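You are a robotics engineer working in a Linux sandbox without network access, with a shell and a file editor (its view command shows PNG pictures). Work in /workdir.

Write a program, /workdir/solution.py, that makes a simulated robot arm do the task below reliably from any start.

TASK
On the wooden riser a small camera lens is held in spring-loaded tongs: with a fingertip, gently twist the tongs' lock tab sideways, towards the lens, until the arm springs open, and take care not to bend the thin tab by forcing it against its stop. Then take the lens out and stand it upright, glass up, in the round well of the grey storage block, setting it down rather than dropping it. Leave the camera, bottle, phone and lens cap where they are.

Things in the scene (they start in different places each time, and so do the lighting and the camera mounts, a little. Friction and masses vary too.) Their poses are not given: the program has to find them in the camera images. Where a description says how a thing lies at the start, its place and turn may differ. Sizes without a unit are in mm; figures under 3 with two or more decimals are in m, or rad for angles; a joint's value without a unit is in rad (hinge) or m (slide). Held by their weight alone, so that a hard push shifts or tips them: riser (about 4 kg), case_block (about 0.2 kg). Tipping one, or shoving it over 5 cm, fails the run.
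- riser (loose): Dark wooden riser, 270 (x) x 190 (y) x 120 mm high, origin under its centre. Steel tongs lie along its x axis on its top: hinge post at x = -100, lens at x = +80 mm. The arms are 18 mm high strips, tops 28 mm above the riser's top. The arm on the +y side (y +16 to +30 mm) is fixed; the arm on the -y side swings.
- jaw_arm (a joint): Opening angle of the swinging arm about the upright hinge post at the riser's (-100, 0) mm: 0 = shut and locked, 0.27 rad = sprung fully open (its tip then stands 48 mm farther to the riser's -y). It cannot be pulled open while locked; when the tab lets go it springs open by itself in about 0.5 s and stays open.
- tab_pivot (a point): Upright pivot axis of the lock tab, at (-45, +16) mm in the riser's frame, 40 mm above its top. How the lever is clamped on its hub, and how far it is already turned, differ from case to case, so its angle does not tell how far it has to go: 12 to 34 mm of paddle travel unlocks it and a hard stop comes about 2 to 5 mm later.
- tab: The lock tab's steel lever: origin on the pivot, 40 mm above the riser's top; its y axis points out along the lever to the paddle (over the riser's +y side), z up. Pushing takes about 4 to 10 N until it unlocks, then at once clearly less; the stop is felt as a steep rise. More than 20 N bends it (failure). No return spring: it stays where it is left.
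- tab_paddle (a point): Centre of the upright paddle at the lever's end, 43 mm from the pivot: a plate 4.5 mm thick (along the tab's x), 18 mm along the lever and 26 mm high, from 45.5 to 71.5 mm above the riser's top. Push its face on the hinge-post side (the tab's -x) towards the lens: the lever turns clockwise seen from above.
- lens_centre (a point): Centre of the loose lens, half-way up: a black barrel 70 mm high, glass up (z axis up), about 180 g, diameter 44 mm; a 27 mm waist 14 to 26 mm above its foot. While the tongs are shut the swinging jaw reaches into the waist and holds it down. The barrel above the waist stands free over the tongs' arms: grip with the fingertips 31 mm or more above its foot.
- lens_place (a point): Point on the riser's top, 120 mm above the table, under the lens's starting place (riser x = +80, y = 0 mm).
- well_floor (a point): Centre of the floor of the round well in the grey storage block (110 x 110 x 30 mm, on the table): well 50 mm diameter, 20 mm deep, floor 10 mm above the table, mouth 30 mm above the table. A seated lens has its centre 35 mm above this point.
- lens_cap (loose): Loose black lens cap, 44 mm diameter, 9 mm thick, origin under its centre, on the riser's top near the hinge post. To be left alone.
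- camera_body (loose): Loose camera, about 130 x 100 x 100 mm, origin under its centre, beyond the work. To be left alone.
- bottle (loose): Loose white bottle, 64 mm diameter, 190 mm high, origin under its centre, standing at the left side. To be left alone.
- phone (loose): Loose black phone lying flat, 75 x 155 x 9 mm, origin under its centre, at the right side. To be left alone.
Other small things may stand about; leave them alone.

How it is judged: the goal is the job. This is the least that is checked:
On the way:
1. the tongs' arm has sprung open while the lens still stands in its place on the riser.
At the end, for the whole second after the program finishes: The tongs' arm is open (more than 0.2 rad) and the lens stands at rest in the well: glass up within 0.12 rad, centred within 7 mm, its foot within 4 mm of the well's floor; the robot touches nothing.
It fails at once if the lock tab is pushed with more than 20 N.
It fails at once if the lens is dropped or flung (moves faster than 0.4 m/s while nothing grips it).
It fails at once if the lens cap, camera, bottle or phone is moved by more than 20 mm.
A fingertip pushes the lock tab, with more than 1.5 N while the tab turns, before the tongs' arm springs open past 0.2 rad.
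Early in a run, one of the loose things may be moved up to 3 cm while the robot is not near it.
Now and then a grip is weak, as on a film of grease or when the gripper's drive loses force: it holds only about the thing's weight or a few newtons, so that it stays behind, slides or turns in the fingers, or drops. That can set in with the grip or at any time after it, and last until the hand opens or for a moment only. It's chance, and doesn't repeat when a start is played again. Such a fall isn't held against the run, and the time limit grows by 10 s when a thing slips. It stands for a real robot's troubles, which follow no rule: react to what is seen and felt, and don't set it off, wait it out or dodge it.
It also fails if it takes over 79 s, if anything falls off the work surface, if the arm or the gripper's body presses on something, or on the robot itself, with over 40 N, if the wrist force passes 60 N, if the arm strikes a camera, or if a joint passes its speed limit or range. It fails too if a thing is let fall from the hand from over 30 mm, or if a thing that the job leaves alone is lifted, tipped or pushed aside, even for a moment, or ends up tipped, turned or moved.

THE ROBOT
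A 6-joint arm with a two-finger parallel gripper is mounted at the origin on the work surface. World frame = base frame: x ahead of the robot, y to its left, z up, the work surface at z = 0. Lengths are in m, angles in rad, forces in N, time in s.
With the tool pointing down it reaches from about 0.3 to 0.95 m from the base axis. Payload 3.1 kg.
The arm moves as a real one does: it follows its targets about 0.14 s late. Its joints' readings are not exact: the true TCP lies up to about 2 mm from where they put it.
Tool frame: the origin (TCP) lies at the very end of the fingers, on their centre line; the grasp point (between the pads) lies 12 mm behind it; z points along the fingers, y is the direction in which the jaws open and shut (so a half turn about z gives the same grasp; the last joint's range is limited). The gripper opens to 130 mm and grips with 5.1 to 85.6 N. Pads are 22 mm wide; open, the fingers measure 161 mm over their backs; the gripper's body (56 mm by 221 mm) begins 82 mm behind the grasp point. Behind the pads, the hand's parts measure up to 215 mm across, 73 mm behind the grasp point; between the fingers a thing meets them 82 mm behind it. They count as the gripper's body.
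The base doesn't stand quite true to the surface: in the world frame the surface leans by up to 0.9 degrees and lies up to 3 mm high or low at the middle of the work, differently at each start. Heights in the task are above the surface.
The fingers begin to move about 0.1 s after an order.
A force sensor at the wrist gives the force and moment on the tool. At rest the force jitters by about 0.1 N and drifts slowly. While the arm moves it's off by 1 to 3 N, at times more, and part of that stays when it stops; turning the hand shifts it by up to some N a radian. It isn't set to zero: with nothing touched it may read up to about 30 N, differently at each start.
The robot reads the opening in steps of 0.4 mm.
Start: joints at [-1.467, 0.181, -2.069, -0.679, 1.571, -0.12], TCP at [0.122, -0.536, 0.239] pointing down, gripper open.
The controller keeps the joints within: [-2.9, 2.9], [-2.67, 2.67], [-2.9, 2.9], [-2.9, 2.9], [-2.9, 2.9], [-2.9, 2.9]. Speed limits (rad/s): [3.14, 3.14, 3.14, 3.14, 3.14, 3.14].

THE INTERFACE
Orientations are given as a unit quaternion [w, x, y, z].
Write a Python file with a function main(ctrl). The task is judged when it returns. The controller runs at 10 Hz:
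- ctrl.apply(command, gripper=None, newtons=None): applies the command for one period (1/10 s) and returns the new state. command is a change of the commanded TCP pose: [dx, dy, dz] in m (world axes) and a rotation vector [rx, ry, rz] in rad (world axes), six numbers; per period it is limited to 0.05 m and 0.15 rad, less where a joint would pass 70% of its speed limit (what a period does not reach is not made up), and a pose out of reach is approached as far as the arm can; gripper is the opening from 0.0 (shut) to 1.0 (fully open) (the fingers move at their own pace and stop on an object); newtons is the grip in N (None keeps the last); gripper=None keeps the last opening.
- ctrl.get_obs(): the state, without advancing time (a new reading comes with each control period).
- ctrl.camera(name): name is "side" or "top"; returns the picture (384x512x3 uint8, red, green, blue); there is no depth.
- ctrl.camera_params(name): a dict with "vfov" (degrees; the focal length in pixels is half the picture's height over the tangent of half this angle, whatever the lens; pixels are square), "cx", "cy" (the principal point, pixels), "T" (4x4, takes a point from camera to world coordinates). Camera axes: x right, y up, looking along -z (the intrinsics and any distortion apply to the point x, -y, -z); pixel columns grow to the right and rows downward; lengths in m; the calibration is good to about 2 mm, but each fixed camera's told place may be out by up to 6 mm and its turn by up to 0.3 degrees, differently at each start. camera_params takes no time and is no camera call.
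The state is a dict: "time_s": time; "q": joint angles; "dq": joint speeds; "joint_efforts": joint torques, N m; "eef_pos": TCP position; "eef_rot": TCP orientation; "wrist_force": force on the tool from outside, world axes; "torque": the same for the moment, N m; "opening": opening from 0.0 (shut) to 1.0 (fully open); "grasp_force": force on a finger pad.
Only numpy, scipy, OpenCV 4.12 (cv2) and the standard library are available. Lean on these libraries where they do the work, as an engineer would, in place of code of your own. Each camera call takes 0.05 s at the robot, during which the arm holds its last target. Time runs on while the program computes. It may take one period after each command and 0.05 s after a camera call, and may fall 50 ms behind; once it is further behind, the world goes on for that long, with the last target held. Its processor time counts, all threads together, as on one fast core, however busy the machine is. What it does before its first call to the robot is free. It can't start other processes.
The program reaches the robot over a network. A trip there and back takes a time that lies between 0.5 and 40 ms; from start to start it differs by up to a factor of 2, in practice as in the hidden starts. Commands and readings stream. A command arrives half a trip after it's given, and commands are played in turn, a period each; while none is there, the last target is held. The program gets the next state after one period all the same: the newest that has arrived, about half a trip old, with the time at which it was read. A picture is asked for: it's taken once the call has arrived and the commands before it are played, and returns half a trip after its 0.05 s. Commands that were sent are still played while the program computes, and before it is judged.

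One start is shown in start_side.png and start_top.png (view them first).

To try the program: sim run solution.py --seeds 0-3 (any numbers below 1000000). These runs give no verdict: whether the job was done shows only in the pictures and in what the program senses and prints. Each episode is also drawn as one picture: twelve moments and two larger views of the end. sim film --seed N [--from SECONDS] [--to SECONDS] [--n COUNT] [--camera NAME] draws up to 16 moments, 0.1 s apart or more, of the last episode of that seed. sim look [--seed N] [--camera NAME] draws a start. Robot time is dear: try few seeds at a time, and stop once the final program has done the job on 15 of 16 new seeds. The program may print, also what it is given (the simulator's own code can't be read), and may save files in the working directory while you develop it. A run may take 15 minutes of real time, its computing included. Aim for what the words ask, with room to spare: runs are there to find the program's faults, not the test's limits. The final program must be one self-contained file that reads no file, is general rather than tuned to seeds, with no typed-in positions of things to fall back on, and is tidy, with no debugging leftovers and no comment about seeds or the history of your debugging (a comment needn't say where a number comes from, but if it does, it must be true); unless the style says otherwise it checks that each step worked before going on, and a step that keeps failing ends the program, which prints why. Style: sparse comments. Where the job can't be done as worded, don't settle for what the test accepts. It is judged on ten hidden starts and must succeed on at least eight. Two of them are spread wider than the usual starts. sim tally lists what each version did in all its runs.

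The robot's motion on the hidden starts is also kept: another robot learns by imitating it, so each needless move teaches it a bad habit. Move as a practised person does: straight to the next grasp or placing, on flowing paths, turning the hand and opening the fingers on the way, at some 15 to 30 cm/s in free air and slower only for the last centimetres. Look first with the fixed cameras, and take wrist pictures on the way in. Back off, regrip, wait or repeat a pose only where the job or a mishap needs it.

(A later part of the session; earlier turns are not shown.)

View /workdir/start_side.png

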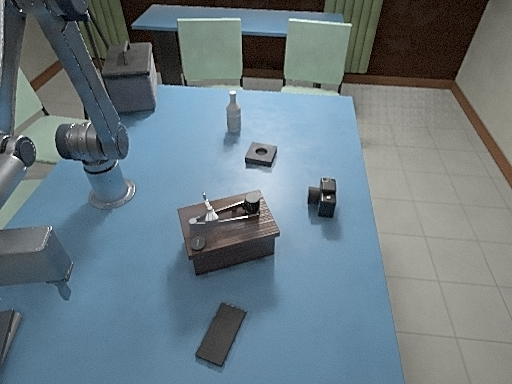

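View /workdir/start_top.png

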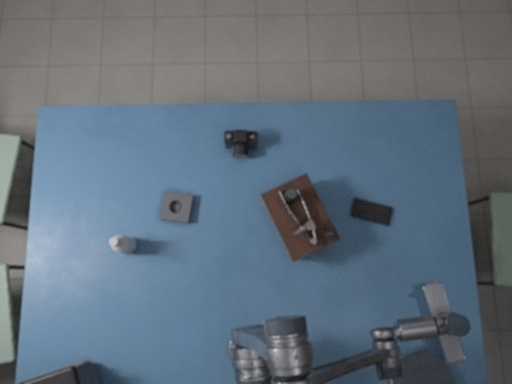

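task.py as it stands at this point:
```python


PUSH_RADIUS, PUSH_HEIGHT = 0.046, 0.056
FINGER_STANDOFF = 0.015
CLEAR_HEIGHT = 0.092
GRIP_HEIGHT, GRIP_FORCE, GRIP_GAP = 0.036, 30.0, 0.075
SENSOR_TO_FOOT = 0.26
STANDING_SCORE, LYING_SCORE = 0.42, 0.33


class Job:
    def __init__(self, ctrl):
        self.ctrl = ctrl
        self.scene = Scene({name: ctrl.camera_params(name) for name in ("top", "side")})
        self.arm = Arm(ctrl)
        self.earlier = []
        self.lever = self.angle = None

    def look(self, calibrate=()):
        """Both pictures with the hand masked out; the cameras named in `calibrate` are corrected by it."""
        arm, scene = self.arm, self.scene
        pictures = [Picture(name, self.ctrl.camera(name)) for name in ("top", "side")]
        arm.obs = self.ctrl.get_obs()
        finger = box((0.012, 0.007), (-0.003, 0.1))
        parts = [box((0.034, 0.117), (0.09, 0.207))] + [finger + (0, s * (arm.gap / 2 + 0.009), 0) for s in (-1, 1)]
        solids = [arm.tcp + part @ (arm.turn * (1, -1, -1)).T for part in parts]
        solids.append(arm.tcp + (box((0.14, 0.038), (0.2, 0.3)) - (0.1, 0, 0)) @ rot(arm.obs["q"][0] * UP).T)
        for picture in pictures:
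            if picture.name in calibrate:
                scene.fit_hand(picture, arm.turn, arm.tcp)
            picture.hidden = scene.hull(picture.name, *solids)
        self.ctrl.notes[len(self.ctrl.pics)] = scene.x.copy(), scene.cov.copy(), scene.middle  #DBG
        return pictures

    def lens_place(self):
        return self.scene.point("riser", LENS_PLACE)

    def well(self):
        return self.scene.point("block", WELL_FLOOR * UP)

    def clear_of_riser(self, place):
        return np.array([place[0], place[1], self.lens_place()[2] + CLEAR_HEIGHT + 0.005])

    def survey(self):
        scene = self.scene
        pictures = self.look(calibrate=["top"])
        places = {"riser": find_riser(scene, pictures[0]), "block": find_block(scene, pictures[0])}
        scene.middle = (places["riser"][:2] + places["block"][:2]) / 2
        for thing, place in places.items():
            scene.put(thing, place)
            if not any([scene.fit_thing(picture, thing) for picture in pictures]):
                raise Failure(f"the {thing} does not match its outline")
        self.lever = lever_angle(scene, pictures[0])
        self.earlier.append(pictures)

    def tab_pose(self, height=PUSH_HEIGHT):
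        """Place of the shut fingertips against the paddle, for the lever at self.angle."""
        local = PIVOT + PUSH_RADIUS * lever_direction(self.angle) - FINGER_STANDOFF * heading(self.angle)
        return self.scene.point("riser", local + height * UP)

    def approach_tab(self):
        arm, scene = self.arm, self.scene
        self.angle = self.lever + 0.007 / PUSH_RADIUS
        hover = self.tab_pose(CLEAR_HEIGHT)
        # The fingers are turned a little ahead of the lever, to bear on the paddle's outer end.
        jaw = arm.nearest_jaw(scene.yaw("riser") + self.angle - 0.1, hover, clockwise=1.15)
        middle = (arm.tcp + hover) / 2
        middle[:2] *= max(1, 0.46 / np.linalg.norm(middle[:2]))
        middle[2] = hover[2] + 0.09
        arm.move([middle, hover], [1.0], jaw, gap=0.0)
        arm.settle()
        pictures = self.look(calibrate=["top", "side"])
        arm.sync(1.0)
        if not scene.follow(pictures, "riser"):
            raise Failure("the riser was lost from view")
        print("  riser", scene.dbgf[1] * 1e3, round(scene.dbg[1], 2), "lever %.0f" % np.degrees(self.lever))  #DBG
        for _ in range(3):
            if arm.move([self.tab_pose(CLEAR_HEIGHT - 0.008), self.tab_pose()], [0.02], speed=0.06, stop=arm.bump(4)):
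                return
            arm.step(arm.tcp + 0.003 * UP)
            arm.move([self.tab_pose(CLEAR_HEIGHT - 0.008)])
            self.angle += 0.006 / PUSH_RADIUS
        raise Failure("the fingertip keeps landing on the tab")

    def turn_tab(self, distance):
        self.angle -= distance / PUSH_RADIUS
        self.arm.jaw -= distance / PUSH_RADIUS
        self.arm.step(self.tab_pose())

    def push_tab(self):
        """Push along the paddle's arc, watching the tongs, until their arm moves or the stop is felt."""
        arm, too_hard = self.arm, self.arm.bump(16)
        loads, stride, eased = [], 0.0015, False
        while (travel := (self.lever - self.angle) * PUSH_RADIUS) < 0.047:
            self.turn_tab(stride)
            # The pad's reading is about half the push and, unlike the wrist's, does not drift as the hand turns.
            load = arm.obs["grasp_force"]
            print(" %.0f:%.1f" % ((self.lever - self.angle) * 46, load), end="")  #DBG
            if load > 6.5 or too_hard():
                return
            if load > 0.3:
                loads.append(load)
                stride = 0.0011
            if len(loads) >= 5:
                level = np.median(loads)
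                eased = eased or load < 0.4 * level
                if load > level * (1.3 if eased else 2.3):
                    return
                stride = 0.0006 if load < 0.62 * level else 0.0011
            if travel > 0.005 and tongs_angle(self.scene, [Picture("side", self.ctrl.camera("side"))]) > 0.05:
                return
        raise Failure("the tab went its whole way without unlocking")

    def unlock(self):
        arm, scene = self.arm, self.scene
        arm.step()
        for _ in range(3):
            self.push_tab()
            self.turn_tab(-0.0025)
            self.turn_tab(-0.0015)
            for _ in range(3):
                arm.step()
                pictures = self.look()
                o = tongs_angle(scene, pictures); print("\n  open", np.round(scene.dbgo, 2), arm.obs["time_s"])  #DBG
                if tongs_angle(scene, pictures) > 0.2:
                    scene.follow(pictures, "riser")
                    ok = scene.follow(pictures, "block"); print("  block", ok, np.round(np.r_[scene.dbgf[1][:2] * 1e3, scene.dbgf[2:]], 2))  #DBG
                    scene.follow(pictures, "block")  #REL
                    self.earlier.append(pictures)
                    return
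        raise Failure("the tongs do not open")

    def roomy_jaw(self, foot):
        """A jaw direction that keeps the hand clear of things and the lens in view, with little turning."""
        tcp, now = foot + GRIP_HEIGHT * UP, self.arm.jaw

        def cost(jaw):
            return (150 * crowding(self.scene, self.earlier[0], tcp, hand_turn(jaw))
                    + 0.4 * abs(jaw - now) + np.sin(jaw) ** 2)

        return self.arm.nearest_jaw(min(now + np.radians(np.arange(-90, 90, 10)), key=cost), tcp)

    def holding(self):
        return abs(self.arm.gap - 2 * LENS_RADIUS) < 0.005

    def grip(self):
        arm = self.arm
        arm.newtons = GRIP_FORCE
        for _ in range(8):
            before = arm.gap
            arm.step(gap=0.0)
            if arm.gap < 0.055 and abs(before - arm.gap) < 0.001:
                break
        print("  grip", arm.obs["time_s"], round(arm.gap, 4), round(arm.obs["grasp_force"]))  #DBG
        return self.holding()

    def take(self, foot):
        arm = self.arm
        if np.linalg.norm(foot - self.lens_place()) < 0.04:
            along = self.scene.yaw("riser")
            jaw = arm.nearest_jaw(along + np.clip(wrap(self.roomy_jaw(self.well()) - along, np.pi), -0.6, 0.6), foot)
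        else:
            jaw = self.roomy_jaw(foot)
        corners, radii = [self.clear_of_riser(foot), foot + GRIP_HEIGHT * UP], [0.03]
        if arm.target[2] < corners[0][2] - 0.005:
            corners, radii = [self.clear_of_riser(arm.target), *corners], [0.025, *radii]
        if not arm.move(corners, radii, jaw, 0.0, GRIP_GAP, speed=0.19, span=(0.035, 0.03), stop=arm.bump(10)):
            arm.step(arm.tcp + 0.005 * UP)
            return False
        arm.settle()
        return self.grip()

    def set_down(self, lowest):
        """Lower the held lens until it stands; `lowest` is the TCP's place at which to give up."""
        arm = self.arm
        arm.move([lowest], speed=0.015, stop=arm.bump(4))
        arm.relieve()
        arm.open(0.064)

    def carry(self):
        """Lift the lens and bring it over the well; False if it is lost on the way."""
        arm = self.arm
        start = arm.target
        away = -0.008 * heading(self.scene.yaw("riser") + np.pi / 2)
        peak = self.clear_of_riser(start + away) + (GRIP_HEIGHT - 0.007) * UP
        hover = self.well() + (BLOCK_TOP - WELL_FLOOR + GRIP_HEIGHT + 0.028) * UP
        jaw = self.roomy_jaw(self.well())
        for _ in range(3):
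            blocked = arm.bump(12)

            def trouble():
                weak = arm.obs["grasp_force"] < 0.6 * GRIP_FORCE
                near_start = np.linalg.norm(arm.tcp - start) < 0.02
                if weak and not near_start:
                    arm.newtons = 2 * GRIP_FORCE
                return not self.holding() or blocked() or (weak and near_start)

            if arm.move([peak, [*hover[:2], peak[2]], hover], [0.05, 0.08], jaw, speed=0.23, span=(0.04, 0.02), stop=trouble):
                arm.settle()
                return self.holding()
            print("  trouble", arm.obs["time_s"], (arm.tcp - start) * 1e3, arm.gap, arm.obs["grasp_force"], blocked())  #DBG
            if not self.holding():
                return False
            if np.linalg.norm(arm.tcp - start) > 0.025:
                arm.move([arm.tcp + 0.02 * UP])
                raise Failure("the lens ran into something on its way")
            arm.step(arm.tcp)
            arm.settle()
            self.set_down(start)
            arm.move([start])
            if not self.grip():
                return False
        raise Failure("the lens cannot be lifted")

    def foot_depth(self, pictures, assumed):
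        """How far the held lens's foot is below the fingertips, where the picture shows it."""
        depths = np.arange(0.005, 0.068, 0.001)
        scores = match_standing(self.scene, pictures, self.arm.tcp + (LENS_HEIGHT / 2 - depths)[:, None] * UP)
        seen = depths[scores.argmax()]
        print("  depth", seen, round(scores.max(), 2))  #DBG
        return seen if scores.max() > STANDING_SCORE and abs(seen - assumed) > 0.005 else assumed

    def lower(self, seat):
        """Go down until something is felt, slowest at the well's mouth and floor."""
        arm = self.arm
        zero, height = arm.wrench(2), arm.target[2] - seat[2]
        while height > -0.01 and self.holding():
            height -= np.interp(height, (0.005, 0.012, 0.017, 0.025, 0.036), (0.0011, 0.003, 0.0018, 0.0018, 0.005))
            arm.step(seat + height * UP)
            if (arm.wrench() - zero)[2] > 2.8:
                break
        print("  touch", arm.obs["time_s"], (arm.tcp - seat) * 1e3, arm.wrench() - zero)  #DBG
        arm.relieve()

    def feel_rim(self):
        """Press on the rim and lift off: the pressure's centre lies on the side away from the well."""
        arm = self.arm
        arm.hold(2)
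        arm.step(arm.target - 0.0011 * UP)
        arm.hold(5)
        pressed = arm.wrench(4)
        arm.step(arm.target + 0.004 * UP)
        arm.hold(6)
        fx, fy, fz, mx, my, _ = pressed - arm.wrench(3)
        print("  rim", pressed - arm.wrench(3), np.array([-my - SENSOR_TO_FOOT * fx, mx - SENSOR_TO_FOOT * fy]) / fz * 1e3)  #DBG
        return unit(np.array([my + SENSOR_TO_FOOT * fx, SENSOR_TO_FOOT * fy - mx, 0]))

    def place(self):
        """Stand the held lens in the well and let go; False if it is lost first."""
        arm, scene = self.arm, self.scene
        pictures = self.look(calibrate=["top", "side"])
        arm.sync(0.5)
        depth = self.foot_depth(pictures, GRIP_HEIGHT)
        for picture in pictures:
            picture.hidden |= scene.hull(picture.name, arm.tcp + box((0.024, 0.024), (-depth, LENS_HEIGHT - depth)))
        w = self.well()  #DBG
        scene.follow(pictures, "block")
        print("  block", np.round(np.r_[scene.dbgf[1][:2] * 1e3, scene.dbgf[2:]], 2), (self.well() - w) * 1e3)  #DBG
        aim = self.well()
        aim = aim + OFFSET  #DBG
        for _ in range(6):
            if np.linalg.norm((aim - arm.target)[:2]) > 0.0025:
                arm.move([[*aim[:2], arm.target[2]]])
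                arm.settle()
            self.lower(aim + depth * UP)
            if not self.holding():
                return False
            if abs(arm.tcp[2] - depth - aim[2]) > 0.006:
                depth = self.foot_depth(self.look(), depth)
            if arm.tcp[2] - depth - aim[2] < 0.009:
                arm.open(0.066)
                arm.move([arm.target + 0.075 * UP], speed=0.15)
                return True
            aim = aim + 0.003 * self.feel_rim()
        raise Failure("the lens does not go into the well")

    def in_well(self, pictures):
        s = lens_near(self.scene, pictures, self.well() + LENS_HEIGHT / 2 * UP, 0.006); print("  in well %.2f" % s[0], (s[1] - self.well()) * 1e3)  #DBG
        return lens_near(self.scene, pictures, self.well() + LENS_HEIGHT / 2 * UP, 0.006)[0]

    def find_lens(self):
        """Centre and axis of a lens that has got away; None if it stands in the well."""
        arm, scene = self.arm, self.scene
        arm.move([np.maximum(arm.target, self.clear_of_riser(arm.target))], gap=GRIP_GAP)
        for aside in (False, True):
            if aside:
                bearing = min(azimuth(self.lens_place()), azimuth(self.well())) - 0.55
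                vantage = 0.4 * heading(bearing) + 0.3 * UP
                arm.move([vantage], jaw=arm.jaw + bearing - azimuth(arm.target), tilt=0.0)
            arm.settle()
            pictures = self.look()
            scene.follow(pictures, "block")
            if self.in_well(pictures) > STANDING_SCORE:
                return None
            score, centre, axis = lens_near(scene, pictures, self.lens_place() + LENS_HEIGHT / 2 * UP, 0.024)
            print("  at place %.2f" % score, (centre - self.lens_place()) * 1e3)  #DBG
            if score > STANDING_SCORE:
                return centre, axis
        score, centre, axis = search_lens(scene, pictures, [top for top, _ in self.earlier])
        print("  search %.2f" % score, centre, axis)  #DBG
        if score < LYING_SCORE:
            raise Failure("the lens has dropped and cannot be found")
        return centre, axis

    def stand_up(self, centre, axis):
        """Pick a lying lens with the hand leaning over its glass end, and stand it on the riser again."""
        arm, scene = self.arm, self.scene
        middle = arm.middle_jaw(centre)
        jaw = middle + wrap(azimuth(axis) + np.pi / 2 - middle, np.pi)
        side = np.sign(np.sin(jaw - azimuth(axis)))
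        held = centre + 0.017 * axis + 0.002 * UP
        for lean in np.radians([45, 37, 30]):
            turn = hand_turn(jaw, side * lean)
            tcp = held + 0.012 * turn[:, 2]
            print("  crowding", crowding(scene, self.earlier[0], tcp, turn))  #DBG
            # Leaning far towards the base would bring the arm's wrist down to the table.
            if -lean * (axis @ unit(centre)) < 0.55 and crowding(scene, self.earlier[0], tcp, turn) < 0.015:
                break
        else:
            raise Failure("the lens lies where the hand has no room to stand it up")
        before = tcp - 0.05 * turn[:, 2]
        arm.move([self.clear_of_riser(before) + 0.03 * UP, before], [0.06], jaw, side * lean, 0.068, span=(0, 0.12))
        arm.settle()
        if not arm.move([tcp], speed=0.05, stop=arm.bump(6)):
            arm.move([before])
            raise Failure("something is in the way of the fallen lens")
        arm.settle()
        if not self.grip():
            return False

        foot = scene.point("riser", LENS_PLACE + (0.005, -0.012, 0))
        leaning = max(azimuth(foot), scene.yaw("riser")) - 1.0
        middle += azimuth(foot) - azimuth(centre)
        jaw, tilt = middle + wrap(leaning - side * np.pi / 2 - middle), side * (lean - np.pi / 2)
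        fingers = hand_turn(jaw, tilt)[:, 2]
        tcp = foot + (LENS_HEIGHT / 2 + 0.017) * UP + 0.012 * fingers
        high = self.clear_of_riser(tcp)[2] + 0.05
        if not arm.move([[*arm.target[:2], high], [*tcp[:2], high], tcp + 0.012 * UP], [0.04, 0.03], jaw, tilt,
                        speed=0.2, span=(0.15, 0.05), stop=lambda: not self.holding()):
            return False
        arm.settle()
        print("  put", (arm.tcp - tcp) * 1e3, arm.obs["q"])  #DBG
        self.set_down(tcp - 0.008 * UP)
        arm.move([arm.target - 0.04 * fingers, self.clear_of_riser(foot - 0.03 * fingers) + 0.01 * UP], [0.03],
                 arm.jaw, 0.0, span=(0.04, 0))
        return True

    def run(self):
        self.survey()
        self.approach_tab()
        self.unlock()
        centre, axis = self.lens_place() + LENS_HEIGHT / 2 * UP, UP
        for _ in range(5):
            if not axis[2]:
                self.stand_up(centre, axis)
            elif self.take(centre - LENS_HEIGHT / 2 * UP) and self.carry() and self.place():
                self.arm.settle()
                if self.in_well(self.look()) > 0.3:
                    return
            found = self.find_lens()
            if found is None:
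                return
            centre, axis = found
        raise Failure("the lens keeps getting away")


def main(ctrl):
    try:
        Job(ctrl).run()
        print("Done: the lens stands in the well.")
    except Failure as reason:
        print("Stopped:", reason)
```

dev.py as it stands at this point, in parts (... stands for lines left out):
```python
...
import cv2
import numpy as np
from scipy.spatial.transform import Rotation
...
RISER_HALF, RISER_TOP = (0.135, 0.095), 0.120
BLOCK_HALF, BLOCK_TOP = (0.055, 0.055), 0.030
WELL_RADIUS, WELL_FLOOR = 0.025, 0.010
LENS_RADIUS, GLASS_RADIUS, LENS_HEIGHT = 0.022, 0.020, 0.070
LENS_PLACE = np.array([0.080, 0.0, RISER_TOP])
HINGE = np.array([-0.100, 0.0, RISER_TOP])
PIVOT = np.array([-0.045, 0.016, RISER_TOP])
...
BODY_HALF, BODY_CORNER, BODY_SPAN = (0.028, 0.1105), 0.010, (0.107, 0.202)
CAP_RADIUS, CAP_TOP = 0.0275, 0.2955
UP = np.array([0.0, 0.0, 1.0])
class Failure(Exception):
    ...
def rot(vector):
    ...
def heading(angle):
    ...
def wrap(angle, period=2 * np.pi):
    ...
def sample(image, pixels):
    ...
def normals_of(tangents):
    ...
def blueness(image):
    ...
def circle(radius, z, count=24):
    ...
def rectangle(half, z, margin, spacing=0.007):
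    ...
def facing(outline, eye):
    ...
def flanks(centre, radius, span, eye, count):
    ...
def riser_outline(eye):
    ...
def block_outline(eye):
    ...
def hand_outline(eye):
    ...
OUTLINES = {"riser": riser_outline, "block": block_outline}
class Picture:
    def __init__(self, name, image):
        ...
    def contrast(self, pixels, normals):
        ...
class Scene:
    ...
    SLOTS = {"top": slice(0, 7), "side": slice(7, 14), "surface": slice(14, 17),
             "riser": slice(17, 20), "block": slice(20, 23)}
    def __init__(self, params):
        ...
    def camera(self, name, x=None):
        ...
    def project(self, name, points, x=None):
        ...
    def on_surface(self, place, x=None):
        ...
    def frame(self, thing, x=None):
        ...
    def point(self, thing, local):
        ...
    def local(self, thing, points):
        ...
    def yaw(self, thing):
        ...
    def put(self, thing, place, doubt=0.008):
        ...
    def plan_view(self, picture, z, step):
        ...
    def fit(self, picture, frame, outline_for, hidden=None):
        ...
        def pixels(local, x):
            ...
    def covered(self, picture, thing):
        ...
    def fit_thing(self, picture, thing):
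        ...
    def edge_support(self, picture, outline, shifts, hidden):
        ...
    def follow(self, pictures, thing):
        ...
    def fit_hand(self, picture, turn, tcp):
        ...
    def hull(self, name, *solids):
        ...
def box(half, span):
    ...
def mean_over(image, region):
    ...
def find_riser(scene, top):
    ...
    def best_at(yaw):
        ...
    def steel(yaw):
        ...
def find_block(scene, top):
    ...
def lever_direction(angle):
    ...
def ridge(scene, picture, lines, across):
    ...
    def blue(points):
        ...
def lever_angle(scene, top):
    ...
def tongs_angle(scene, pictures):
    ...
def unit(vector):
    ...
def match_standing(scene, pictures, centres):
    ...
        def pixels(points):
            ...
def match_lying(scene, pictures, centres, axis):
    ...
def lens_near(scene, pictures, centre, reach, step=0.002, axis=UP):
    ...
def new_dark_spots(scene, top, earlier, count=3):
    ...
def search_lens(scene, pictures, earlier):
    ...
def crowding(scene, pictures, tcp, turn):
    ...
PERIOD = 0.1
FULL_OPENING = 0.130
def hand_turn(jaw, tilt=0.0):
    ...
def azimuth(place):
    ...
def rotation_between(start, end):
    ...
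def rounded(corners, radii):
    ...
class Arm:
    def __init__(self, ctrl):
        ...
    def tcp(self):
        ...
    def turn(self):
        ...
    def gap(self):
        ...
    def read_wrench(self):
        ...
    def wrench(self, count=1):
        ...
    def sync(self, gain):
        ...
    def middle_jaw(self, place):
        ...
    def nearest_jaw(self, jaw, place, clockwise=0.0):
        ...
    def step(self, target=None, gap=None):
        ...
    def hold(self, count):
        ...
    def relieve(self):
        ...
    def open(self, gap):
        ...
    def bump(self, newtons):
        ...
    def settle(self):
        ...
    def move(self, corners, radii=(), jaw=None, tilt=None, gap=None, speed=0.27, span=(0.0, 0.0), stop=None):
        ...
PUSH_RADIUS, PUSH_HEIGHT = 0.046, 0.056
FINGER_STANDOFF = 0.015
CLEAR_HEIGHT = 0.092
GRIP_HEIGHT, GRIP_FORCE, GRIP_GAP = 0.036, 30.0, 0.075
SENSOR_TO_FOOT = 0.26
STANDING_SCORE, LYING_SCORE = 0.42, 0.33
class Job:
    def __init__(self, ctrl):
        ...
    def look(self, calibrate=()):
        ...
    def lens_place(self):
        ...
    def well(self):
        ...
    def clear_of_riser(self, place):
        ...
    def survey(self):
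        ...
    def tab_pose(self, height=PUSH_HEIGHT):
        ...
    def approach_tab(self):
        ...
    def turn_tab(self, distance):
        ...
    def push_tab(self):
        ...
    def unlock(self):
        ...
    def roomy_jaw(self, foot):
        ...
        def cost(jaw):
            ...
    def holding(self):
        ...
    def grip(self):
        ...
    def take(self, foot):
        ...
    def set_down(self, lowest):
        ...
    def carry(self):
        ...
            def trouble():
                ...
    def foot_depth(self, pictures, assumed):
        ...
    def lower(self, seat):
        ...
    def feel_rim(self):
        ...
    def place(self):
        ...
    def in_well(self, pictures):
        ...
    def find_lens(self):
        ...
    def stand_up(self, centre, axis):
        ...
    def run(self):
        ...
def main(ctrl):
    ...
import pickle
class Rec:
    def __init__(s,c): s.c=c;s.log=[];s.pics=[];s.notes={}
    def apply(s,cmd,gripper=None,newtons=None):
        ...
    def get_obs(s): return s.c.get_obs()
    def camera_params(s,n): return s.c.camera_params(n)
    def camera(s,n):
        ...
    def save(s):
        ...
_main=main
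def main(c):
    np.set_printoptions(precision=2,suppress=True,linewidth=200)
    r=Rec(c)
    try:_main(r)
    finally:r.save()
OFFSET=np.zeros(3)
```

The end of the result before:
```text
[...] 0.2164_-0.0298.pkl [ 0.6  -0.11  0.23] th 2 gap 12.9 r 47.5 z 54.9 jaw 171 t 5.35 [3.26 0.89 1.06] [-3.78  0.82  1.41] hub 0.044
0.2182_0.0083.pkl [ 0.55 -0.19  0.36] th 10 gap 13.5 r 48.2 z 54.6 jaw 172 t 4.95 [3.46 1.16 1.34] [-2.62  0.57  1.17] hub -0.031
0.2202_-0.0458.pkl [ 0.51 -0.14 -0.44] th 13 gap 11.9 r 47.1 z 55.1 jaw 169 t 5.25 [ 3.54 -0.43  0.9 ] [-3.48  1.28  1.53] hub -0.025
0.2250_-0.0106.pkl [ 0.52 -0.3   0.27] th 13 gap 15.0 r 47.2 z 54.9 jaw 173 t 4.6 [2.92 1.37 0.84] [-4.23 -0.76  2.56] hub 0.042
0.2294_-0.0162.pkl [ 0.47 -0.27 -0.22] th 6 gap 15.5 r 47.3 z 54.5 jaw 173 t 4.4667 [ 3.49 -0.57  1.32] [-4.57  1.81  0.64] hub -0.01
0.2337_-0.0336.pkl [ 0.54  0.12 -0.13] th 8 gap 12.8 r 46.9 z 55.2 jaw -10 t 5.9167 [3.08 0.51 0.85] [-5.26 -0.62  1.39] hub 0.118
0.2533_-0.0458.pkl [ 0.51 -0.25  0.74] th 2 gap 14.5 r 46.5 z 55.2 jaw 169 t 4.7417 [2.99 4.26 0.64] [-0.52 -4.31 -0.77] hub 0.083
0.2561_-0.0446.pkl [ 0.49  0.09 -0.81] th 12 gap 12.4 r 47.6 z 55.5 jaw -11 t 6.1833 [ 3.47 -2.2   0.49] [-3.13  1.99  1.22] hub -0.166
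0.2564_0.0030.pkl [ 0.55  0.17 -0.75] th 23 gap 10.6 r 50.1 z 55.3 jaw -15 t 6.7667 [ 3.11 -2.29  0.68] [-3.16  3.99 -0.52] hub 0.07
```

```bash
cd /workdir; python3 - <<'E'
s=open('task.py').read()
s=s.replace("< 0.047:","< 0.054:")
s=s.replace("finger = box((0.012, 0.007), (-0.003, 0.1))","finger = box((0.011, 0.005), (0, 0.1))").replace("box((0.034, 0.117), (0.09, 0.207))","box((0.031, 0.115), (0.1, 0.207))")
i=s.index("    def foot_depth");j=s.index("    def lower")
s=s[:i]+'''    def measure_depth(self, pictures):
        """Update how far the held lens's foot is below the fingertips; False if its glass cannot be seen."""
        depths = np.arange(0.005, 0.068, 0.001)
        scores = match_standing(self.scene, pictures, self.arm.tcp + (LENS_HEIGHT / 2 - depths)[:, None] * UP)
        seen, depth = scores.max() > STANDING_SCORE, depths[scores.argmax()]
        print("  depth %.3f" % depth, round(scores.max(), 2))  #DBG
        if seen and abs(depth - self.depth) > 0.007:
            self.depth = depth
        return seen

    def show_lens(self):
        """Raise the lens and turn the hand so that the side camera sees between the fingers, then come back."""
        arm = self.arm
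        low, jaw = arm.target + 0.03 * UP, arm.jaw
        arm.move([self.clear_of_riser(low) - 0.06 * UP], jaw=arm.nearest_jaw(0.0, low), span=(0.04, 0))
        arm.settle()
        self.measure_depth(self.look())
        arm.move([low], jaw=jaw, span=(0, 0.04))
        arm.settle()

'''+s[j:]
i=s.index("        depth = self.foot_depth(pictures");j=s.index("    def in_well")
s=s[:i]+'''        self.depth = GRIP_HEIGHT
        self.measure_depth(pictures)
        lens = arm.tcp + box((0.024, 0.024), (-self.depth, LENS_HEIGHT - self.depth))
        for picture in pictures:
            picture.hidden |= scene.hull(picture.name, lens)
        w = self.well()  #DBG
        scene.follow(pictures, "block")
        print("  block", np.round(np.r_[scene.dbgf[1][:2] * 1e3, scene.dbgf[2:]], 2), (self.well() - w) * 1e3)  #DBG
        aim = self.well()
        aim = aim + OFFSET  #DBG

        def foot_height():
            return arm.tcp[2] - self.depth - aim[2]

        for attempt in range(7):
            if np.linalg.norm((aim - arm.target)[:2]) > 0.0025:
                arm.move([[*aim[:2], arm.target[2]]])
                arm.settle()
            self.lower(aim + self.depth * UP)
            if not self.holding():
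                return False
            # An early or late touch is either the rim or a lens that has slid in the fingers.
            sure = abs(foot_height()) < 0.007 or self.measure_depth(self.look())
            if foot_height() < 0.012:
                arm.open(0.066)
                arm.move([arm.target + 0.075 * UP], speed=0.15)
                return True
            if not sure and attempt == 1:
                self.show_lens()
                scene.follow(self.look(), "block")
                aim = self.well()
            else:
                aim = aim + 0.003 * self.feel_rim()
        raise Failure("the lens does not go into the well")

'''+s[j:]
s=s.replace("self.lever = self.angle = None","self.lever = self.angle = self.depth = None")
open('task.py','w').write(s)
E
cat > mk.sh <<'E'
cat vis.py arm.py task.py rec.py devmain.py | grep -v '#REL' > dev.py; echo "OFFSET=np.zeros(3)" >> dev.py
cat vis.py arm.py task.py | grep -v '#DBG' | sed 's/  #REL//' > solution.py
E
sh mk.sh; cat dev.py slidmain.py > slid.py; sim run slid.py --seeds 122 | grep -v -e drawn -e '1 run'; cat solution.py; python3 -m pyflakes solution.py
```

```text
seed 122: ran (31.12 s, 0.09 s of it while the program computed)
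  peaks (forces smoothed over 0.04 s; joint_speed as a share of its limit): {'wrist_N': 16.0, 'joint_speed': 0.43}
  printed:
      riser [0. 0. 0.] 0.96 lever 18
     -6:0.0 -4:0.0 -3:0.0 -1:0.0 0:0.0 2:0.0 3:0.0 5:0.0 6:1.1 8:1.8 9:2.1 10:2.0 11:2.0 12:2.2 13:2.2 14:2.0 15:2.1 16:2.7 17:3.0 19:2.8 20:2.7 21:2.6 22:2.4 23:2.4 24:2.2 25:2.0 26:2.1 27:2.5 28:3.0 30:2.9 31:2.8 32:2.6 33:2.6 34:2.4 35:2.2 36:2.1 37:0.3 38:0.0
      open [ 0.25  2.66 39.28] 12.075
      block True [  3.    21.     0.45   0.24 184.  ]
      grip 14.375 0.0422 30
      depth 0.005 0.0
      block [ 0.    0.    0.47  0.47 65.  ] [-0.14 -0.16  0.04]
      touch 18.6333 [ 0.2   0.68 15.61] [-1.08  0.46  5.92  0.21  0.35  0.01]
      depth 0.005 0.0
      rim [ 1.79 -0.76  6.54 -0.15 -0.35 -0.01] [-17.83   7.95]
      touch 21.1917 [ 1.    0.34 15.57] [-3.34  1.39 11.22  0.42  0.79  0.  ]
      depth 0.005 0.0
      depth 0.052 0.72
      touch 28.0583 [-0.02  0.79 -0.16] [-1.19  0.46  3.31  0.14  0.26  0.01]
      in well 0.75 [ 0.  0. 35.]
    Done: the lens stands in the well.
    /workdir/data/r_0.2020_-0.0149.pkl
"""Unlock the tongs with a fingertip, take the lens out and stand it in the storage block's well."""
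import cv2
import numpy as np
from scipy.spatial.transform import Rotation

cv2.setNumThreads(1)

RISER_HALF, RISER_TOP = (0.135, 0.095), 0.120
BLOCK_HALF, BLOCK_TOP = (0.055, 0.055), 0.030
WELL_RADIUS, WELL_FLOOR = 0.025, 0.010
LENS_RADIUS, GLASS_RADIUS, LENS_HEIGHT = 0.022, 0.020, 0.070
LENS_PLACE = np.array([0.080, 0.0, RISER_TOP])
HINGE = np.array([-0.100, 0.0, RISER_TOP])
PIVOT = np.array([-0.045, 0.016, RISER_TOP])
# The hand's outline as it shows in pictures; heights are above the fingertips.
BODY_HALF, BODY_CORNER, BODY_SPAN = (0.028, 0.1105), 0.010, (0.107, 0.202)
CAP_RADIUS, CAP_TOP = 0.0275, 0.2955
UP = np.array([0.0, 0.0, 1.0])


class Failure(Exception):
    pass


def rot(vector):
    return cv2.Rodrigues(np.asarray(vector, float))[0]


def heading(angle):
    angle = np.asarray(angle)
    return np.stack([np.cos(angle), np.sin(angle), np.zeros(angle.shape)], -1)


def wrap(angle, period=2 * np.pi):
    return (angle + period / 2) % period - period / 2


def sample(image, pixels):
    flat = pixels.reshape(len(pixels), -1, 2).astype(np.float32)
    out = cv2.remap(image, flat, None, cv2.INTER_LINEAR, borderMode=cv2.BORDER_REPLICATE)
    return out.reshape(pixels.shape[:-1] + image.shape[2:])


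def normals_of(tangents):
    return tangents[:, ::-1] * (1, -1) / np.linalg.norm(tangents, axis=1, keepdims=True)


def blueness(image):
    return (image[..., 2] - image[..., 0]) / (image.sum(-1) + 1)


# An outline is a set of points, each with the direction of the edge through it.
def circle(radius, z, count=24):
    angles = np.linspace(0, 2 * np.pi, count, endpoint=False)
    return np.stack([radius * heading(angles) + z * UP, heading(angles + np.pi / 2)], 1)


def rectangle(half, z, margin, spacing=0.007):
    edges = []
    for k in range(4):
        out, along = heading(k * np.pi / 2), heading((k + 1) * np.pi / 2)
        reach = half[(k + 1) % 2] - margin
        edges += [(half[k % 2] * out + s * along + z * UP, along)
                  for s in np.linspace(-reach, reach, int(2 * reach / spacing) + 1)]
    return np.array(edges)


def facing(outline, eye):
    return np.einsum("ij,ij->i", np.cross(outline[:, 1], UP), eye - outline[:, 0]) > 0


def flanks(centre, radius, span, eye, count):
    """The two upright edges that a cylinder shows to the eye."""
    across = np.cross(UP, eye - centre)
    across *= radius / np.linalg.norm(across)
    return np.array([[(centre + side * across + z * UP, UP) for z in np.linspace(*span, count)]
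                     for side in (-1, 1)])


def riser_outline(eye):
    top = rectangle(RISER_HALF, RISER_TOP, 0.008)
    glass = circle(GLASS_RADIUS, LENS_HEIGHT)
    glass[:, 0] += LENS_PLACE
    return np.vstack([top[~facing(top, eye)], top[facing(top, eye)][::2], glass])


def block_outline(eye):
    return np.vstack([rectangle(BLOCK_HALF, BLOCK_TOP, 0.007, 0.006), circle(WELL_RADIUS, BLOCK_TOP)])


def hand_outline(eye):
    top = rectangle(BODY_HALF, BODY_SPAN[1], BODY_CORNER)
    parts = [top, circle(CAP_RADIUS, CAP_TOP)]
    if eye[2] < 2 * np.hypot(*eye[:2]):
        bottom = rectangle(BODY_HALF, BODY_SPAN[0], BODY_CORNER)
        parts.append(bottom[facing(bottom, eye) & (np.abs(bottom[:, 0, 1]) > 0.05)])
        corners = (np.array(BODY_HALF + (0,)) - BODY_CORNER) * [[1, 1, 0], [1, -1, 0], [-1, 1, 0], [-1, -1, 0]]
        bearing = np.cross(eye, corners)[:, 2] / np.linalg.norm((corners - eye)[:, :2], axis=1)
        span = (BODY_SPAN[0] + 0.01, BODY_SPAN[1] - 0.01)
        parts.append(flanks(corners[bearing.argmin()], BODY_CORNER, span, eye, 10)[0])
        parts.append(flanks(corners[bearing.argmax()], BODY_CORNER, span, eye, 10)[1])
    return np.vstack(parts)


OUTLINES = {"riser": riser_outline, "block": block_outline}


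class Picture:
    def __init__(self, name, image):
        self.name = name
        self.smooth = cv2.GaussianBlur(image.astype(np.float32), (0, 0), 0.7)
        self.light = np.log(cv2.cvtColor(self.smooth, cv2.COLOR_RGB2GRAY) + 10)
        self.hidden = np.zeros(image.shape[:2], np.uint8)

    def contrast(self, pixels, normals):
        step = sample(self.smooth, pixels + 0.6 * normals) - sample(self.smooth, pixels - 0.6 * normals)
        return np.sqrt(np.einsum("...i,...i", step, step))


class Scene:
    """Kalman filter over the cameras' errors, the surface's lean and the places of riser and block."""

    SLOTS = {"top": slice(0, 7), "side": slice(7, 14), "surface": slice(14, 17),
             "riser": slice(17, 20), "block": slice(20, 23)}

    def __init__(self, params):
        self.params = params
        self.x = np.zeros(23)
        camera = [0.0035] * 3 + [0.0025] * 3 + [0.002]
        self.cov = np.diag(np.square(camera + camera + [0.0025, 0.008, 0.008] + [0.0] * 6))
        self.middle = np.zeros(2)

    def camera(self, name, x=None):
        error = (self.x if x is None else x)[self.SLOTS[name]]
        told = self.params[name]
        pose = np.asarray(told["T"])
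        focal = 192 / np.tan(np.radians(told["vfov"]) / 2) * (1 + error[6])
        return rot(error[3:6]) @ pose[:3, :3], pose[:3, 3] + error[:3], focal, (told["cx"], told["cy"])

    def project(self, name, points, x=None):
        turn, eye, focal, centre = self.camera(name, x)
        local = (points - eye) @ turn
        return local[..., :2] / local[..., 2:] * (-focal, focal) + centre

    def on_surface(self, place, x=None):
        """Frame of a thing that stands at place = (x, y, yaw)."""
        height, slope_x, slope_y = (self.x if x is None else x)[self.SLOTS["surface"]]
        z = height + (place[:2] - self.middle) @ (slope_x, slope_y)
        return rot([slope_y, -slope_x, 0]) @ rot(place[2] * UP), np.array([place[0], place[1], z])

    def frame(self, thing, x=None):
        return self.on_surface((self.x if x is None else x)[self.SLOTS[thing]], x)

    def point(self, thing, local):
        turn, origin = self.frame(thing)
        return local @ turn.T + origin

    def local(self, thing, points):
        turn, origin = self.frame(thing)
        return (points - origin) @ turn

    def yaw(self, thing):
        return self.x[self.SLOTS[thing]][2]

    def put(self, thing, place, doubt=0.008):
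        slot = self.SLOTS[thing]
        self.x[slot] = place
        self.cov[slot, :] = self.cov[:, slot] = 0
        self.cov[slot, slot] = np.diag(np.square([doubt, doubt, 0.06]))

    def plan_view(self, picture, z, step):
        """The picture laid out on a level plane over the arm's reach, with each cell's place."""
        xs, ys = np.meshgrid(np.arange(0.2, 1.0, step), np.arange(-0.7, 0.7, step), indexing="ij")
        grid = np.stack([xs, ys, np.full_like(xs, z)], -1)
        return sample(picture.smooth, self.project(picture.name, grid)), grid[..., :2]

    def fit(self, picture, frame, outline_for, hidden=None):
        """Match an outline to the picture's edges and update the filter; says if it matched."""
        name = picture.name
        turn, origin = frame(self.x)
        outline = outline_for((self.camera(name)[1] - origin) @ turn)

        def pixels(local, x):
            turn, origin = frame(x)
            return self.project(name, local @ turn.T + origin, x)

        start = pixels(outline[:, 0], self.x)
        keep = np.all((start > 6) & (start < (505, 377)), 1)
        if hidden is not None:
            keep &= sample(hidden, start) == 0
        if keep.sum() < max(20, 0.3 * len(keep)):
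            return False
        outline, start = outline[keep], start[keep]
        normals = normals_of(pixels(outline[:, 0] + 0.001 * outline[:, 1], self.x) - start)
        jac = np.stack([pixels(outline[:, 0], self.x + d) - start for d in 1e-5 * np.eye(len(self.x))], -1) / 1e-5

        # Each picture gets a small shift of its own, so that no single one is trusted too far.
        size = len(self.x)
        prior = np.zeros((size + 2, size + 2))
        prior[:size, :size], prior[size:, size:] = self.cov + 1e-14 * np.eye(size), 0.2 ** 2 * np.eye(2)
        model = np.hstack([np.einsum("ni,nij->nj", normals, jac), normals])
        information = np.linalg.inv(prior)

        mean_jac = jac.mean(0)
        spread = mean_jac @ self.cov @ mean_jac.T + 0.3 * np.eye(2)
        reach = min(3 * np.sqrt(spread.diagonal().max()), 9)
        shifts = np.mgrid[-reach:reach:0.5, -reach:reach:0.5].reshape(2, -1).T
        offsets = np.arange(-15, 15.01, 0.125)
        profile = picture.contrast(start[:, None] + offsets[:, None] * normals[:, None], normals[:, None])
        rows = np.arange(len(start))
        merit = profile / (profile + 25)
        score = merit[rows, np.rint((shifts @ normals.T + 15) * 8).astype(int)].mean(1)
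        score -= 0.004 * np.einsum("ni,ij,nj->n", shifts, np.linalg.inv(spread), shifts)
        expected = normals @ shifts[score.argmax()]

        peaks = np.zeros_like(profile)
        peaks[:, 1:-1] = profile[:, 1:-1] * ((profile[:, 1:-1] >= profile[:, :-2]) & (profile[:, 1:-1] > profile[:, 2:]))
        for window in (1.5, 1.0, 1.0):
            best = (peaks * np.exp(-0.5 * ((offsets - expected[:, None]) / window) ** 2)).argmax(1)
            found, strength = offsets[best], peaks[rows, best]
            for _ in range(3):
                miss = found - expected
                weight = strength / (strength + 15) / (1 + (miss / (0.7 * window)) ** 2) ** 2 / 0.8 ** 2
                cov = np.linalg.inv(information + model.T * weight @ model)
                change = cov @ (model.T @ (weight * found))
                expected = model @ change
        share = np.mean((np.abs(found - expected) < 0.8) & (strength > 7))
        if share < 0.45:
            return False
        self.x, self.cov = self.x + change[:size], cov[:size, :size]
        return True

    def covered(self, picture, thing):
        if thing == "riser":
            return picture.hidden
        return picture.hidden | self.hull(picture.name, self.point("riser", box((0.14, 0.1), (0, 0.125))))

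    def fit_thing(self, picture, thing):
        return self.fit(picture, lambda x: self.frame(thing, x), OUTLINES[thing], self.covered(picture, thing))

    def edge_support(self, picture, outline, shifts, hidden):
        """For each shift of an outline in the world: the summed edge strength under it, and the points in view."""
        base = self.project(picture.name, outline[:, 0])
        normals = normals_of(self.project(picture.name, outline[:, 0] + 0.001 * outline[:, 1]) - base)
        pixels = self.project(picture.name, outline[:, 0] + shifts[:, None])
        contrast = picture.contrast(pixels, normals)
        visible = sample(hidden, pixels) == 0
        return np.array([(visible * contrast / (contrast + 20)).sum(1), visible.sum(1)])

    def follow(self, pictures, thing):
        """Find a thing again, allowing for its having been shifted."""
        turn, origin = self.frame(thing)
        shifts = np.mgrid[-12:13, -12:13, 0:1].reshape(3, -1).T * 0.003
        support = 0
        for picture in pictures:
            outline = OUTLINES[thing]((self.camera(picture.name)[1] - origin) @ turn) @ turn.T
            outline[:, 0] += origin
            support = support + self.edge_support(picture, outline, shifts, self.covered(picture, thing))
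        score = support[0] / (support[1] + 20)
        shift = shifts[score.argmax()]
        before = self.x.copy(), self.cov.copy()
        if np.linalg.norm(shift) > 0.004 and score.max() > max(0.25, 1.15 * score[len(score) // 2]):
            self.put(thing, self.x[self.SLOTS[thing]] + shift, 0.003)
        seen = any([self.fit_thing(picture, thing) for picture in pictures])
        if not seen:
            self.x, self.cov = before
        return seen

    def fit_hand(self, picture, turn, tcp):
        """The hand's pose is known, so seeing it corrects the camera."""
        return self.fit(picture, lambda x: (turn * (1, -1, -1), tcp), hand_outline)

    def hull(self, name, *solids):
        mask = np.zeros((384, 512), np.uint8)
        for points in solids:
            corners = cv2.convexHull(np.int32(self.project(name, points).round()))
            cv2.fillConvexPoly(mask, corners, 255)
        return mask


def box(half, span):
    return np.array([(sx * half[0], sy * half[1], z) for sx in (-1, 1) for sy in (-1, 1) for z in span])


def mean_over(image, region):
    return cv2.filter2D(image, -1, np.float32(region / region.sum()))


def find_riser(scene, top):
    """Look for a brown rectangle of the riser's size."""
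    step = 0.005
    view, places = scene.plan_view(top, RISER_TOP, step)
    wood = np.clip((0.1 - blueness(view)) / 0.18, 0, 1)
    offsets = np.mgrid[-38:39, -38:39, 0:1].transpose(1, 2, 3, 0)[:, :, 0] * step

    def best_at(yaw):
        beyond = (np.abs(offsets @ rot(yaw * UP))[..., :2] - RISER_HALF).max(-1)
        inside, border = np.clip(0.5 - beyond / step, 0, 1), np.abs(beyond - 0.012) < 0.01
        score = cv2.filter2D(wood, -1, np.float32(inside / inside.sum() - 0.8 * border / border.sum()))
        return score.max(), *places.reshape(-1, 2)[score.argmax()], yaw

    yaw = max(map(best_at, np.radians(np.arange(0, 180, 10))))[3]
    score, x, y, yaw = max(map(best_at, yaw + np.radians(np.arange(-6, 7, 1.5))))
    if score < 0.42:
        raise Failure("the riser is not in view")

    # The steel hinge end is brighter than the same patch would be at the lens's end.
    def steel(yaw):
        patch = rectangle((0.008, 0.008), 0.04, 0.0, 0.004)[:, 0] + PIVOT * (1, -0.5, 1)
        return sample(top.smooth, scene.project("top", patch @ rot(yaw * UP).T + (x, y, 0)))[:, 2].mean()

    return np.array([x, y, wrap(max((yaw, yaw + np.pi), key=steel))])


def find_block(scene, top):
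    """Look for a grey square on the blue table with a dark round well in it."""
< truncated lines 337-670 >
...    scene = self.scene
        pictures = self.look(calibrate=["top"])
        places = {"riser": find_riser(scene, pictures[0]), "block": find_block(scene, pictures[0])}
        scene.middle = (places["riser"][:2] + places["block"][:2]) / 2
        for thing, place in places.items():
            scene.put(thing, place)
            if not any([scene.fit_thing(picture, thing) for picture in pictures]):
                raise Failure(f"the {thing} does not match its outline")
        self.lever = lever_angle(scene, pictures[0])
        self.earlier.append(pictures)

    def tab_pose(self, height=PUSH_HEIGHT):
        """Place of the shut fingertips against the paddle, for the lever at self.angle."""
        local = PIVOT + PUSH_RADIUS * lever_direction(self.angle) - FINGER_STANDOFF * heading(self.angle)
        return self.scene.point("riser", local + height * UP)

    def approach_tab(self):
        arm, scene = self.arm, self.scene
        self.angle = self.lever + 0.007 / PUSH_RADIUS
        hover = self.tab_pose(CLEAR_HEIGHT)
        # The fingers are turned a little ahead of the lever, to bear on the paddle's outer end.
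        jaw = arm.nearest_jaw(scene.yaw("riser") + self.angle - 0.1, hover, clockwise=1.15)
        middle = (arm.tcp + hover) / 2
        middle[:2] *= max(1, 0.46 / np.linalg.norm(middle[:2]))
        middle[2] = hover[2] + 0.09
        arm.move([middle, hover], [1.0], jaw, gap=0.0)
        arm.settle()
        pictures = self.look(calibrate=["top", "side"])
        arm.sync(1.0)
        if not scene.follow(pictures, "riser"):
            raise Failure("the riser was lost from view")
        for _ in range(3):
            if arm.move([self.tab_pose(CLEAR_HEIGHT - 0.008), self.tab_pose()], [0.02], speed=0.06, stop=arm.bump(4)):
                return
            arm.step(arm.tcp + 0.003 * UP)
            arm.move([self.tab_pose(CLEAR_HEIGHT - 0.008)])
            self.angle += 0.006 / PUSH_RADIUS
        raise Failure("the fingertip keeps landing on the tab")

    def turn_tab(self, distance):
        self.angle -= distance / PUSH_RADIUS
        self.arm.jaw -= distance / PUSH_RADIUS
        self.arm.step(self.tab_pose())

    def push_tab(self):
        """Push along the paddle's arc, watching the tongs, until their arm moves or the stop is felt."""
        arm, too_hard = self.arm, self.arm.bump(16)
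        loads, stride, eased = [], 0.0015, False
        while (travel := (self.lever - self.angle) * PUSH_RADIUS) < 0.054:
            self.turn_tab(stride)
            # The pad's reading is about half the push and, unlike the wrist's, does not drift as the hand turns.
            load = arm.obs["grasp_force"]
            if load > 6.5 or too_hard():
                return
            if load > 0.3:
                loads.append(load)
                stride = 0.0011
            if len(loads) >= 5:
                level = np.median(loads)
                eased = eased or load < 0.4 * level
                if load > level * (1.3 if eased else 2.3):
                    return
                stride = 0.0006 if load < 0.62 * level else 0.0011
            if travel > 0.005 and tongs_angle(self.scene, [Picture("side", self.ctrl.camera("side"))]) > 0.05:
                return
        raise Failure("the tab went its whole way without unlocking")

    def unlock(self):
        arm, scene = self.arm, self.scene
        arm.step()
        for _ in range(3):
            self.push_tab()
            self.turn_tab(-0.0025)
            self.turn_tab(-0.0015)
            for _ in range(3):
                arm.step()
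                pictures = self.look()
                if tongs_angle(scene, pictures) > 0.2:
                    scene.follow(pictures, "riser")
                    scene.follow(pictures, "block")
                    self.earlier.append(pictures)
                    return
        raise Failure("the tongs do not open")

    def roomy_jaw(self, foot):
        """A jaw direction that keeps the hand clear of things and the lens in view, with little turning."""
        tcp, now = foot + GRIP_HEIGHT * UP, self.arm.jaw

        def cost(jaw):
            return (150 * crowding(self.scene, self.earlier[0], tcp, hand_turn(jaw))
                    + 0.4 * abs(jaw - now) + np.sin(jaw) ** 2)

        return self.arm.nearest_jaw(min(now + np.radians(np.arange(-90, 90, 10)), key=cost), tcp)

    def holding(self):
        return abs(self.arm.gap - 2 * LENS_RADIUS) < 0.005

    def grip(self):
        arm = self.arm
        arm.newtons = GRIP_FORCE
        for _ in range(8):
            before = arm.gap
            arm.step(gap=0.0)
            if arm.gap < 0.055 and abs(before - arm.gap) < 0.001:
                break
        return self.holding()

    def take(self, foot):
        arm = self.arm
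        if np.linalg.norm(foot - self.lens_place()) < 0.04:
            along = self.scene.yaw("riser")
            jaw = arm.nearest_jaw(along + np.clip(wrap(self.roomy_jaw(self.well()) - along, np.pi), -0.6, 0.6), foot)
        else:
            jaw = self.roomy_jaw(foot)
        corners, radii = [self.clear_of_riser(foot), foot + GRIP_HEIGHT * UP], [0.03]
        if arm.target[2] < corners[0][2] - 0.005:
            corners, radii = [self.clear_of_riser(arm.target), *corners], [0.025, *radii]
        if not arm.move(corners, radii, jaw, 0.0, GRIP_GAP, speed=0.19, span=(0.035, 0.03), stop=arm.bump(10)):
            arm.step(arm.tcp + 0.005 * UP)
            return False
        arm.settle()
        return self.grip()

    def set_down(self, lowest):
        """Lower the held lens until it stands; `lowest` is the TCP's place at which to give up."""
        arm = self.arm
        arm.move([lowest], speed=0.015, stop=arm.bump(4))
        arm.relieve()
        arm.open(0.064)

    def carry(self):
        """Lift the lens and bring it over the well; False if it is lost on the way."""
        arm = self.arm
        start = arm.target
        away = -0.008 * heading(self.scene.yaw("riser") + np.pi / 2)
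        peak = self.clear_of_riser(start + away) + (GRIP_HEIGHT - 0.007) * UP
        hover = self.well() + (BLOCK_TOP - WELL_FLOOR + GRIP_HEIGHT + 0.028) * UP
        jaw = self.roomy_jaw(self.well())
        for _ in range(3):
            blocked = arm.bump(12)

            def trouble():
                weak = arm.obs["grasp_force"] < 0.6 * GRIP_FORCE
                near_start = np.linalg.norm(arm.tcp - start) < 0.02
                if weak and not near_start:
                    arm.newtons = 2 * GRIP_FORCE
                return not self.holding() or blocked() or (weak and near_start)

            if arm.move([peak, [*hover[:2], peak[2]], hover], [0.05, 0.08], jaw, speed=0.23, span=(0.04, 0.02), stop=trouble):
                arm.settle()
                return self.holding()
            if not self.holding():
                return False
            if np.linalg.norm(arm.tcp - start) > 0.025:
                arm.move([arm.tcp + 0.02 * UP])
                raise Failure("the lens ran into something on its way")
            arm.step(arm.tcp)
            arm.settle()
            self.set_down(start)
            arm.move([start])
            if not self.grip():
                return False
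        raise Failure("the lens cannot be lifted")

    def measure_depth(self, pictures):
        """Update how far the held lens's foot is below the fingertips; False if its glass cannot be seen."""
        depths = np.arange(0.005, 0.068, 0.001)
        scores = match_standing(self.scene, pictures, self.arm.tcp + (LENS_HEIGHT / 2 - depths)[:, None] * UP)
        seen, depth = scores.max() > STANDING_SCORE, depths[scores.argmax()]
        if seen and abs(depth - self.depth) > 0.007:
            self.depth = depth
        return seen

    def show_lens(self):
        """Raise the lens and turn the hand so that the side camera sees between the fingers, then come back."""
        arm = self.arm
        low, jaw = arm.target + 0.03 * UP, arm.jaw
        arm.move([self.clear_of_riser(low) - 0.06 * UP], jaw=arm.nearest_jaw(0.0, low), span=(0.04, 0))
        arm.settle()
        self.measure_depth(self.look())
        arm.move([low], jaw=jaw, span=(0, 0.04))
        arm.settle()

    def lower(self, seat):
        """Go down until something is felt, slowest at the well's mouth and floor."""
        arm = self.arm
        zero, height = arm.wrench(2), arm.target[2] - seat[2]
        while height > -0.01 and self.holding():
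            height -= np.interp(height, (0.005, 0.012, 0.017, 0.025, 0.036), (0.0011, 0.003, 0.0018, 0.0018, 0.005))
            arm.step(seat + height * UP)
            if (arm.wrench() - zero)[2] > 2.8:
                break
        arm.relieve()

    def feel_rim(self):
        """Press on the rim and lift off: the pressure's centre lies on the side away from the well."""
        arm = self.arm
        arm.hold(2)
        arm.step(arm.target - 0.0011 * UP)
        arm.hold(5)
        pressed = arm.wrench(4)
        arm.step(arm.target + 0.004 * UP)
        arm.hold(6)
        fx, fy, fz, mx, my, _ = pressed - arm.wrench(3)
        return unit(np.array([my + SENSOR_TO_FOOT * fx, SENSOR_TO_FOOT * fy - mx, 0]))

    def place(self):
        """Stand the held lens in the well and let go; False if it is lost first."""
        arm, scene = self.arm, self.scene
        pictures = self.look(calibrate=["top", "side"])
        arm.sync(0.5)
        self.depth = GRIP_HEIGHT
        self.measure_depth(pictures)
        lens = arm.tcp + box((0.024, 0.024), (-self.depth, LENS_HEIGHT - self.depth))
        for picture in pictures:
            picture.hidden |= scene.hull(picture.name, lens)
        scene.follow(pictures, "block")
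        aim = self.well()

        def foot_height():
            return arm.tcp[2] - self.depth - aim[2]

        for attempt in range(7):
            if np.linalg.norm((aim - arm.target)[:2]) > 0.0025:
                arm.move([[*aim[:2], arm.target[2]]])
                arm.settle()
            self.lower(aim + self.depth * UP)
            if not self.holding():
                return False
            # An early or late touch is either the rim or a lens that has slid in the fingers.
            sure = abs(foot_height()) < 0.007 or self.measure_depth(self.look())
            if foot_height() < 0.012:
                arm.open(0.066)
                arm.move([arm.target + 0.075 * UP], speed=0.15)
                return True
            if not sure and attempt == 1:
                self.show_lens()
                scene.follow(self.look(), "block")
                aim = self.well()
            else:
                aim = aim + 0.003 * self.feel_rim()
        raise Failure("the lens does not go into the well")

    def in_well(self, pictures):
        return lens_near(self.scene, pictures, self.well() + LENS_HEIGHT / 2 * UP, 0.006)[0]

    def find_lens(self):
        """Centre and axis of a lens that has got away; None if it stands in the well."""
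        arm, scene = self.arm, self.scene
        arm.move([np.maximum(arm.target, self.clear_of_riser(arm.target))], gap=GRIP_GAP)
        for aside in (False, True):
            if aside:
                bearing = min(azimuth(self.lens_place()), azimuth(self.well())) - 0.55
                vantage = 0.4 * heading(bearing) + 0.3 * UP
                arm.move([vantage], jaw=arm.jaw + bearing - azimuth(arm.target), tilt=0.0)
            arm.settle()
            pictures = self.look()
            scene.follow(pictures, "block")
            if self.in_well(pictures) > STANDING_SCORE:
                return None
            score, centre, axis = lens_near(scene, pictures, self.lens_place() + LENS_HEIGHT / 2 * UP, 0.024)
            if score > STANDING_SCORE:
                return centre, axis
        score, centre, axis = search_lens(scene, pictures, [top for top, _ in self.earlier])
        if score < LYING_SCORE:
            raise Failure("the lens has dropped and cannot be found")
        return centre, axis

    def stand_up(self, centre, axis):
        """Pick a lying lens with the hand leaning over its glass end, and stand it on the riser again."""
        arm, scene = self.arm, self.scene
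        middle = arm.middle_jaw(centre)
        jaw = middle + wrap(azimuth(axis) + np.pi / 2 - middle, np.pi)
        side = np.sign(np.sin(jaw - azimuth(axis)))
        held = centre + 0.017 * axis + 0.002 * UP
        for lean in np.radians([45, 37, 30]):
            turn = hand_turn(jaw, side * lean)
            tcp = held + 0.012 * turn[:, 2]
            # Leaning far towards the base would bring the arm's wrist down to the table.
            if -lean * (axis @ unit(centre)) < 0.55 and crowding(scene, self.earlier[0], tcp, turn) < 0.015:
                break
        else:
            raise Failure("the lens lies where the hand has no room to stand it up")
        before = tcp - 0.05 * turn[:, 2]
        arm.move([self.clear_of_riser(before) + 0.03 * UP, before], [0.06], jaw, side * lean, 0.068, span=(0, 0.12))
        arm.settle()
        if not arm.move([tcp], speed=0.05, stop=arm.bump(6)):
            arm.move([before])
            raise Failure("something is in the way of the fallen lens")
        arm.settle()
        if not self.grip():
            return False

        foot = scene.point("riser", LENS_PLACE + (0.005, -0.012, 0))
        leaning = max(azimuth(foot), scene.yaw("riser")) - 1.0
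        middle += azimuth(foot) - azimuth(centre)
        jaw, tilt = middle + wrap(leaning - side * np.pi / 2 - middle), side * (lean - np.pi / 2)
        fingers = hand_turn(jaw, tilt)[:, 2]
        tcp = foot + (LENS_HEIGHT / 2 + 0.017) * UP + 0.012 * fingers
        high = self.clear_of_riser(tcp)[2] + 0.05
        if not arm.move([[*arm.target[:2], high], [*tcp[:2], high], tcp + 0.012 * UP], [0.04, 0.03], jaw, tilt,
                        speed=0.2, span=(0.15, 0.05), stop=lambda: not self.holding()):
            return False
        arm.settle()
        self.set_down(tcp - 0.008 * UP)
        arm.move([arm.target - 0.04 * fingers, self.clear_of_riser(foot - 0.03 * fingers) + 0.01 * UP], [0.03],
                 arm.jaw, 0.0, span=(0.04, 0))
        return True

    def run(self):
        self.survey()
        self.approach_tab()
        self.unlock()
        centre, axis = self.lens_place() + LENS_HEIGHT / 2 * UP, UP
        for _ in range(5):
            if not axis[2]:
                self.stand_up(centre, axis)
            elif self.take(centre - LENS_HEIGHT / 2 * UP) and self.carry() and self.place():
                self.arm.settle()
                if self.in_well(self.look()) > 0.3:
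                    return
            found = self.find_lens()
            if found is None:
                return
            centre, axis = found
        raise Failure("the lens keeps getting away")


def main(ctrl):
    try:
        Job(ctrl).run()
        print("Done: the lens stands in the well.")
    except Failure as reason:
        print("Stopped:", reason)
```

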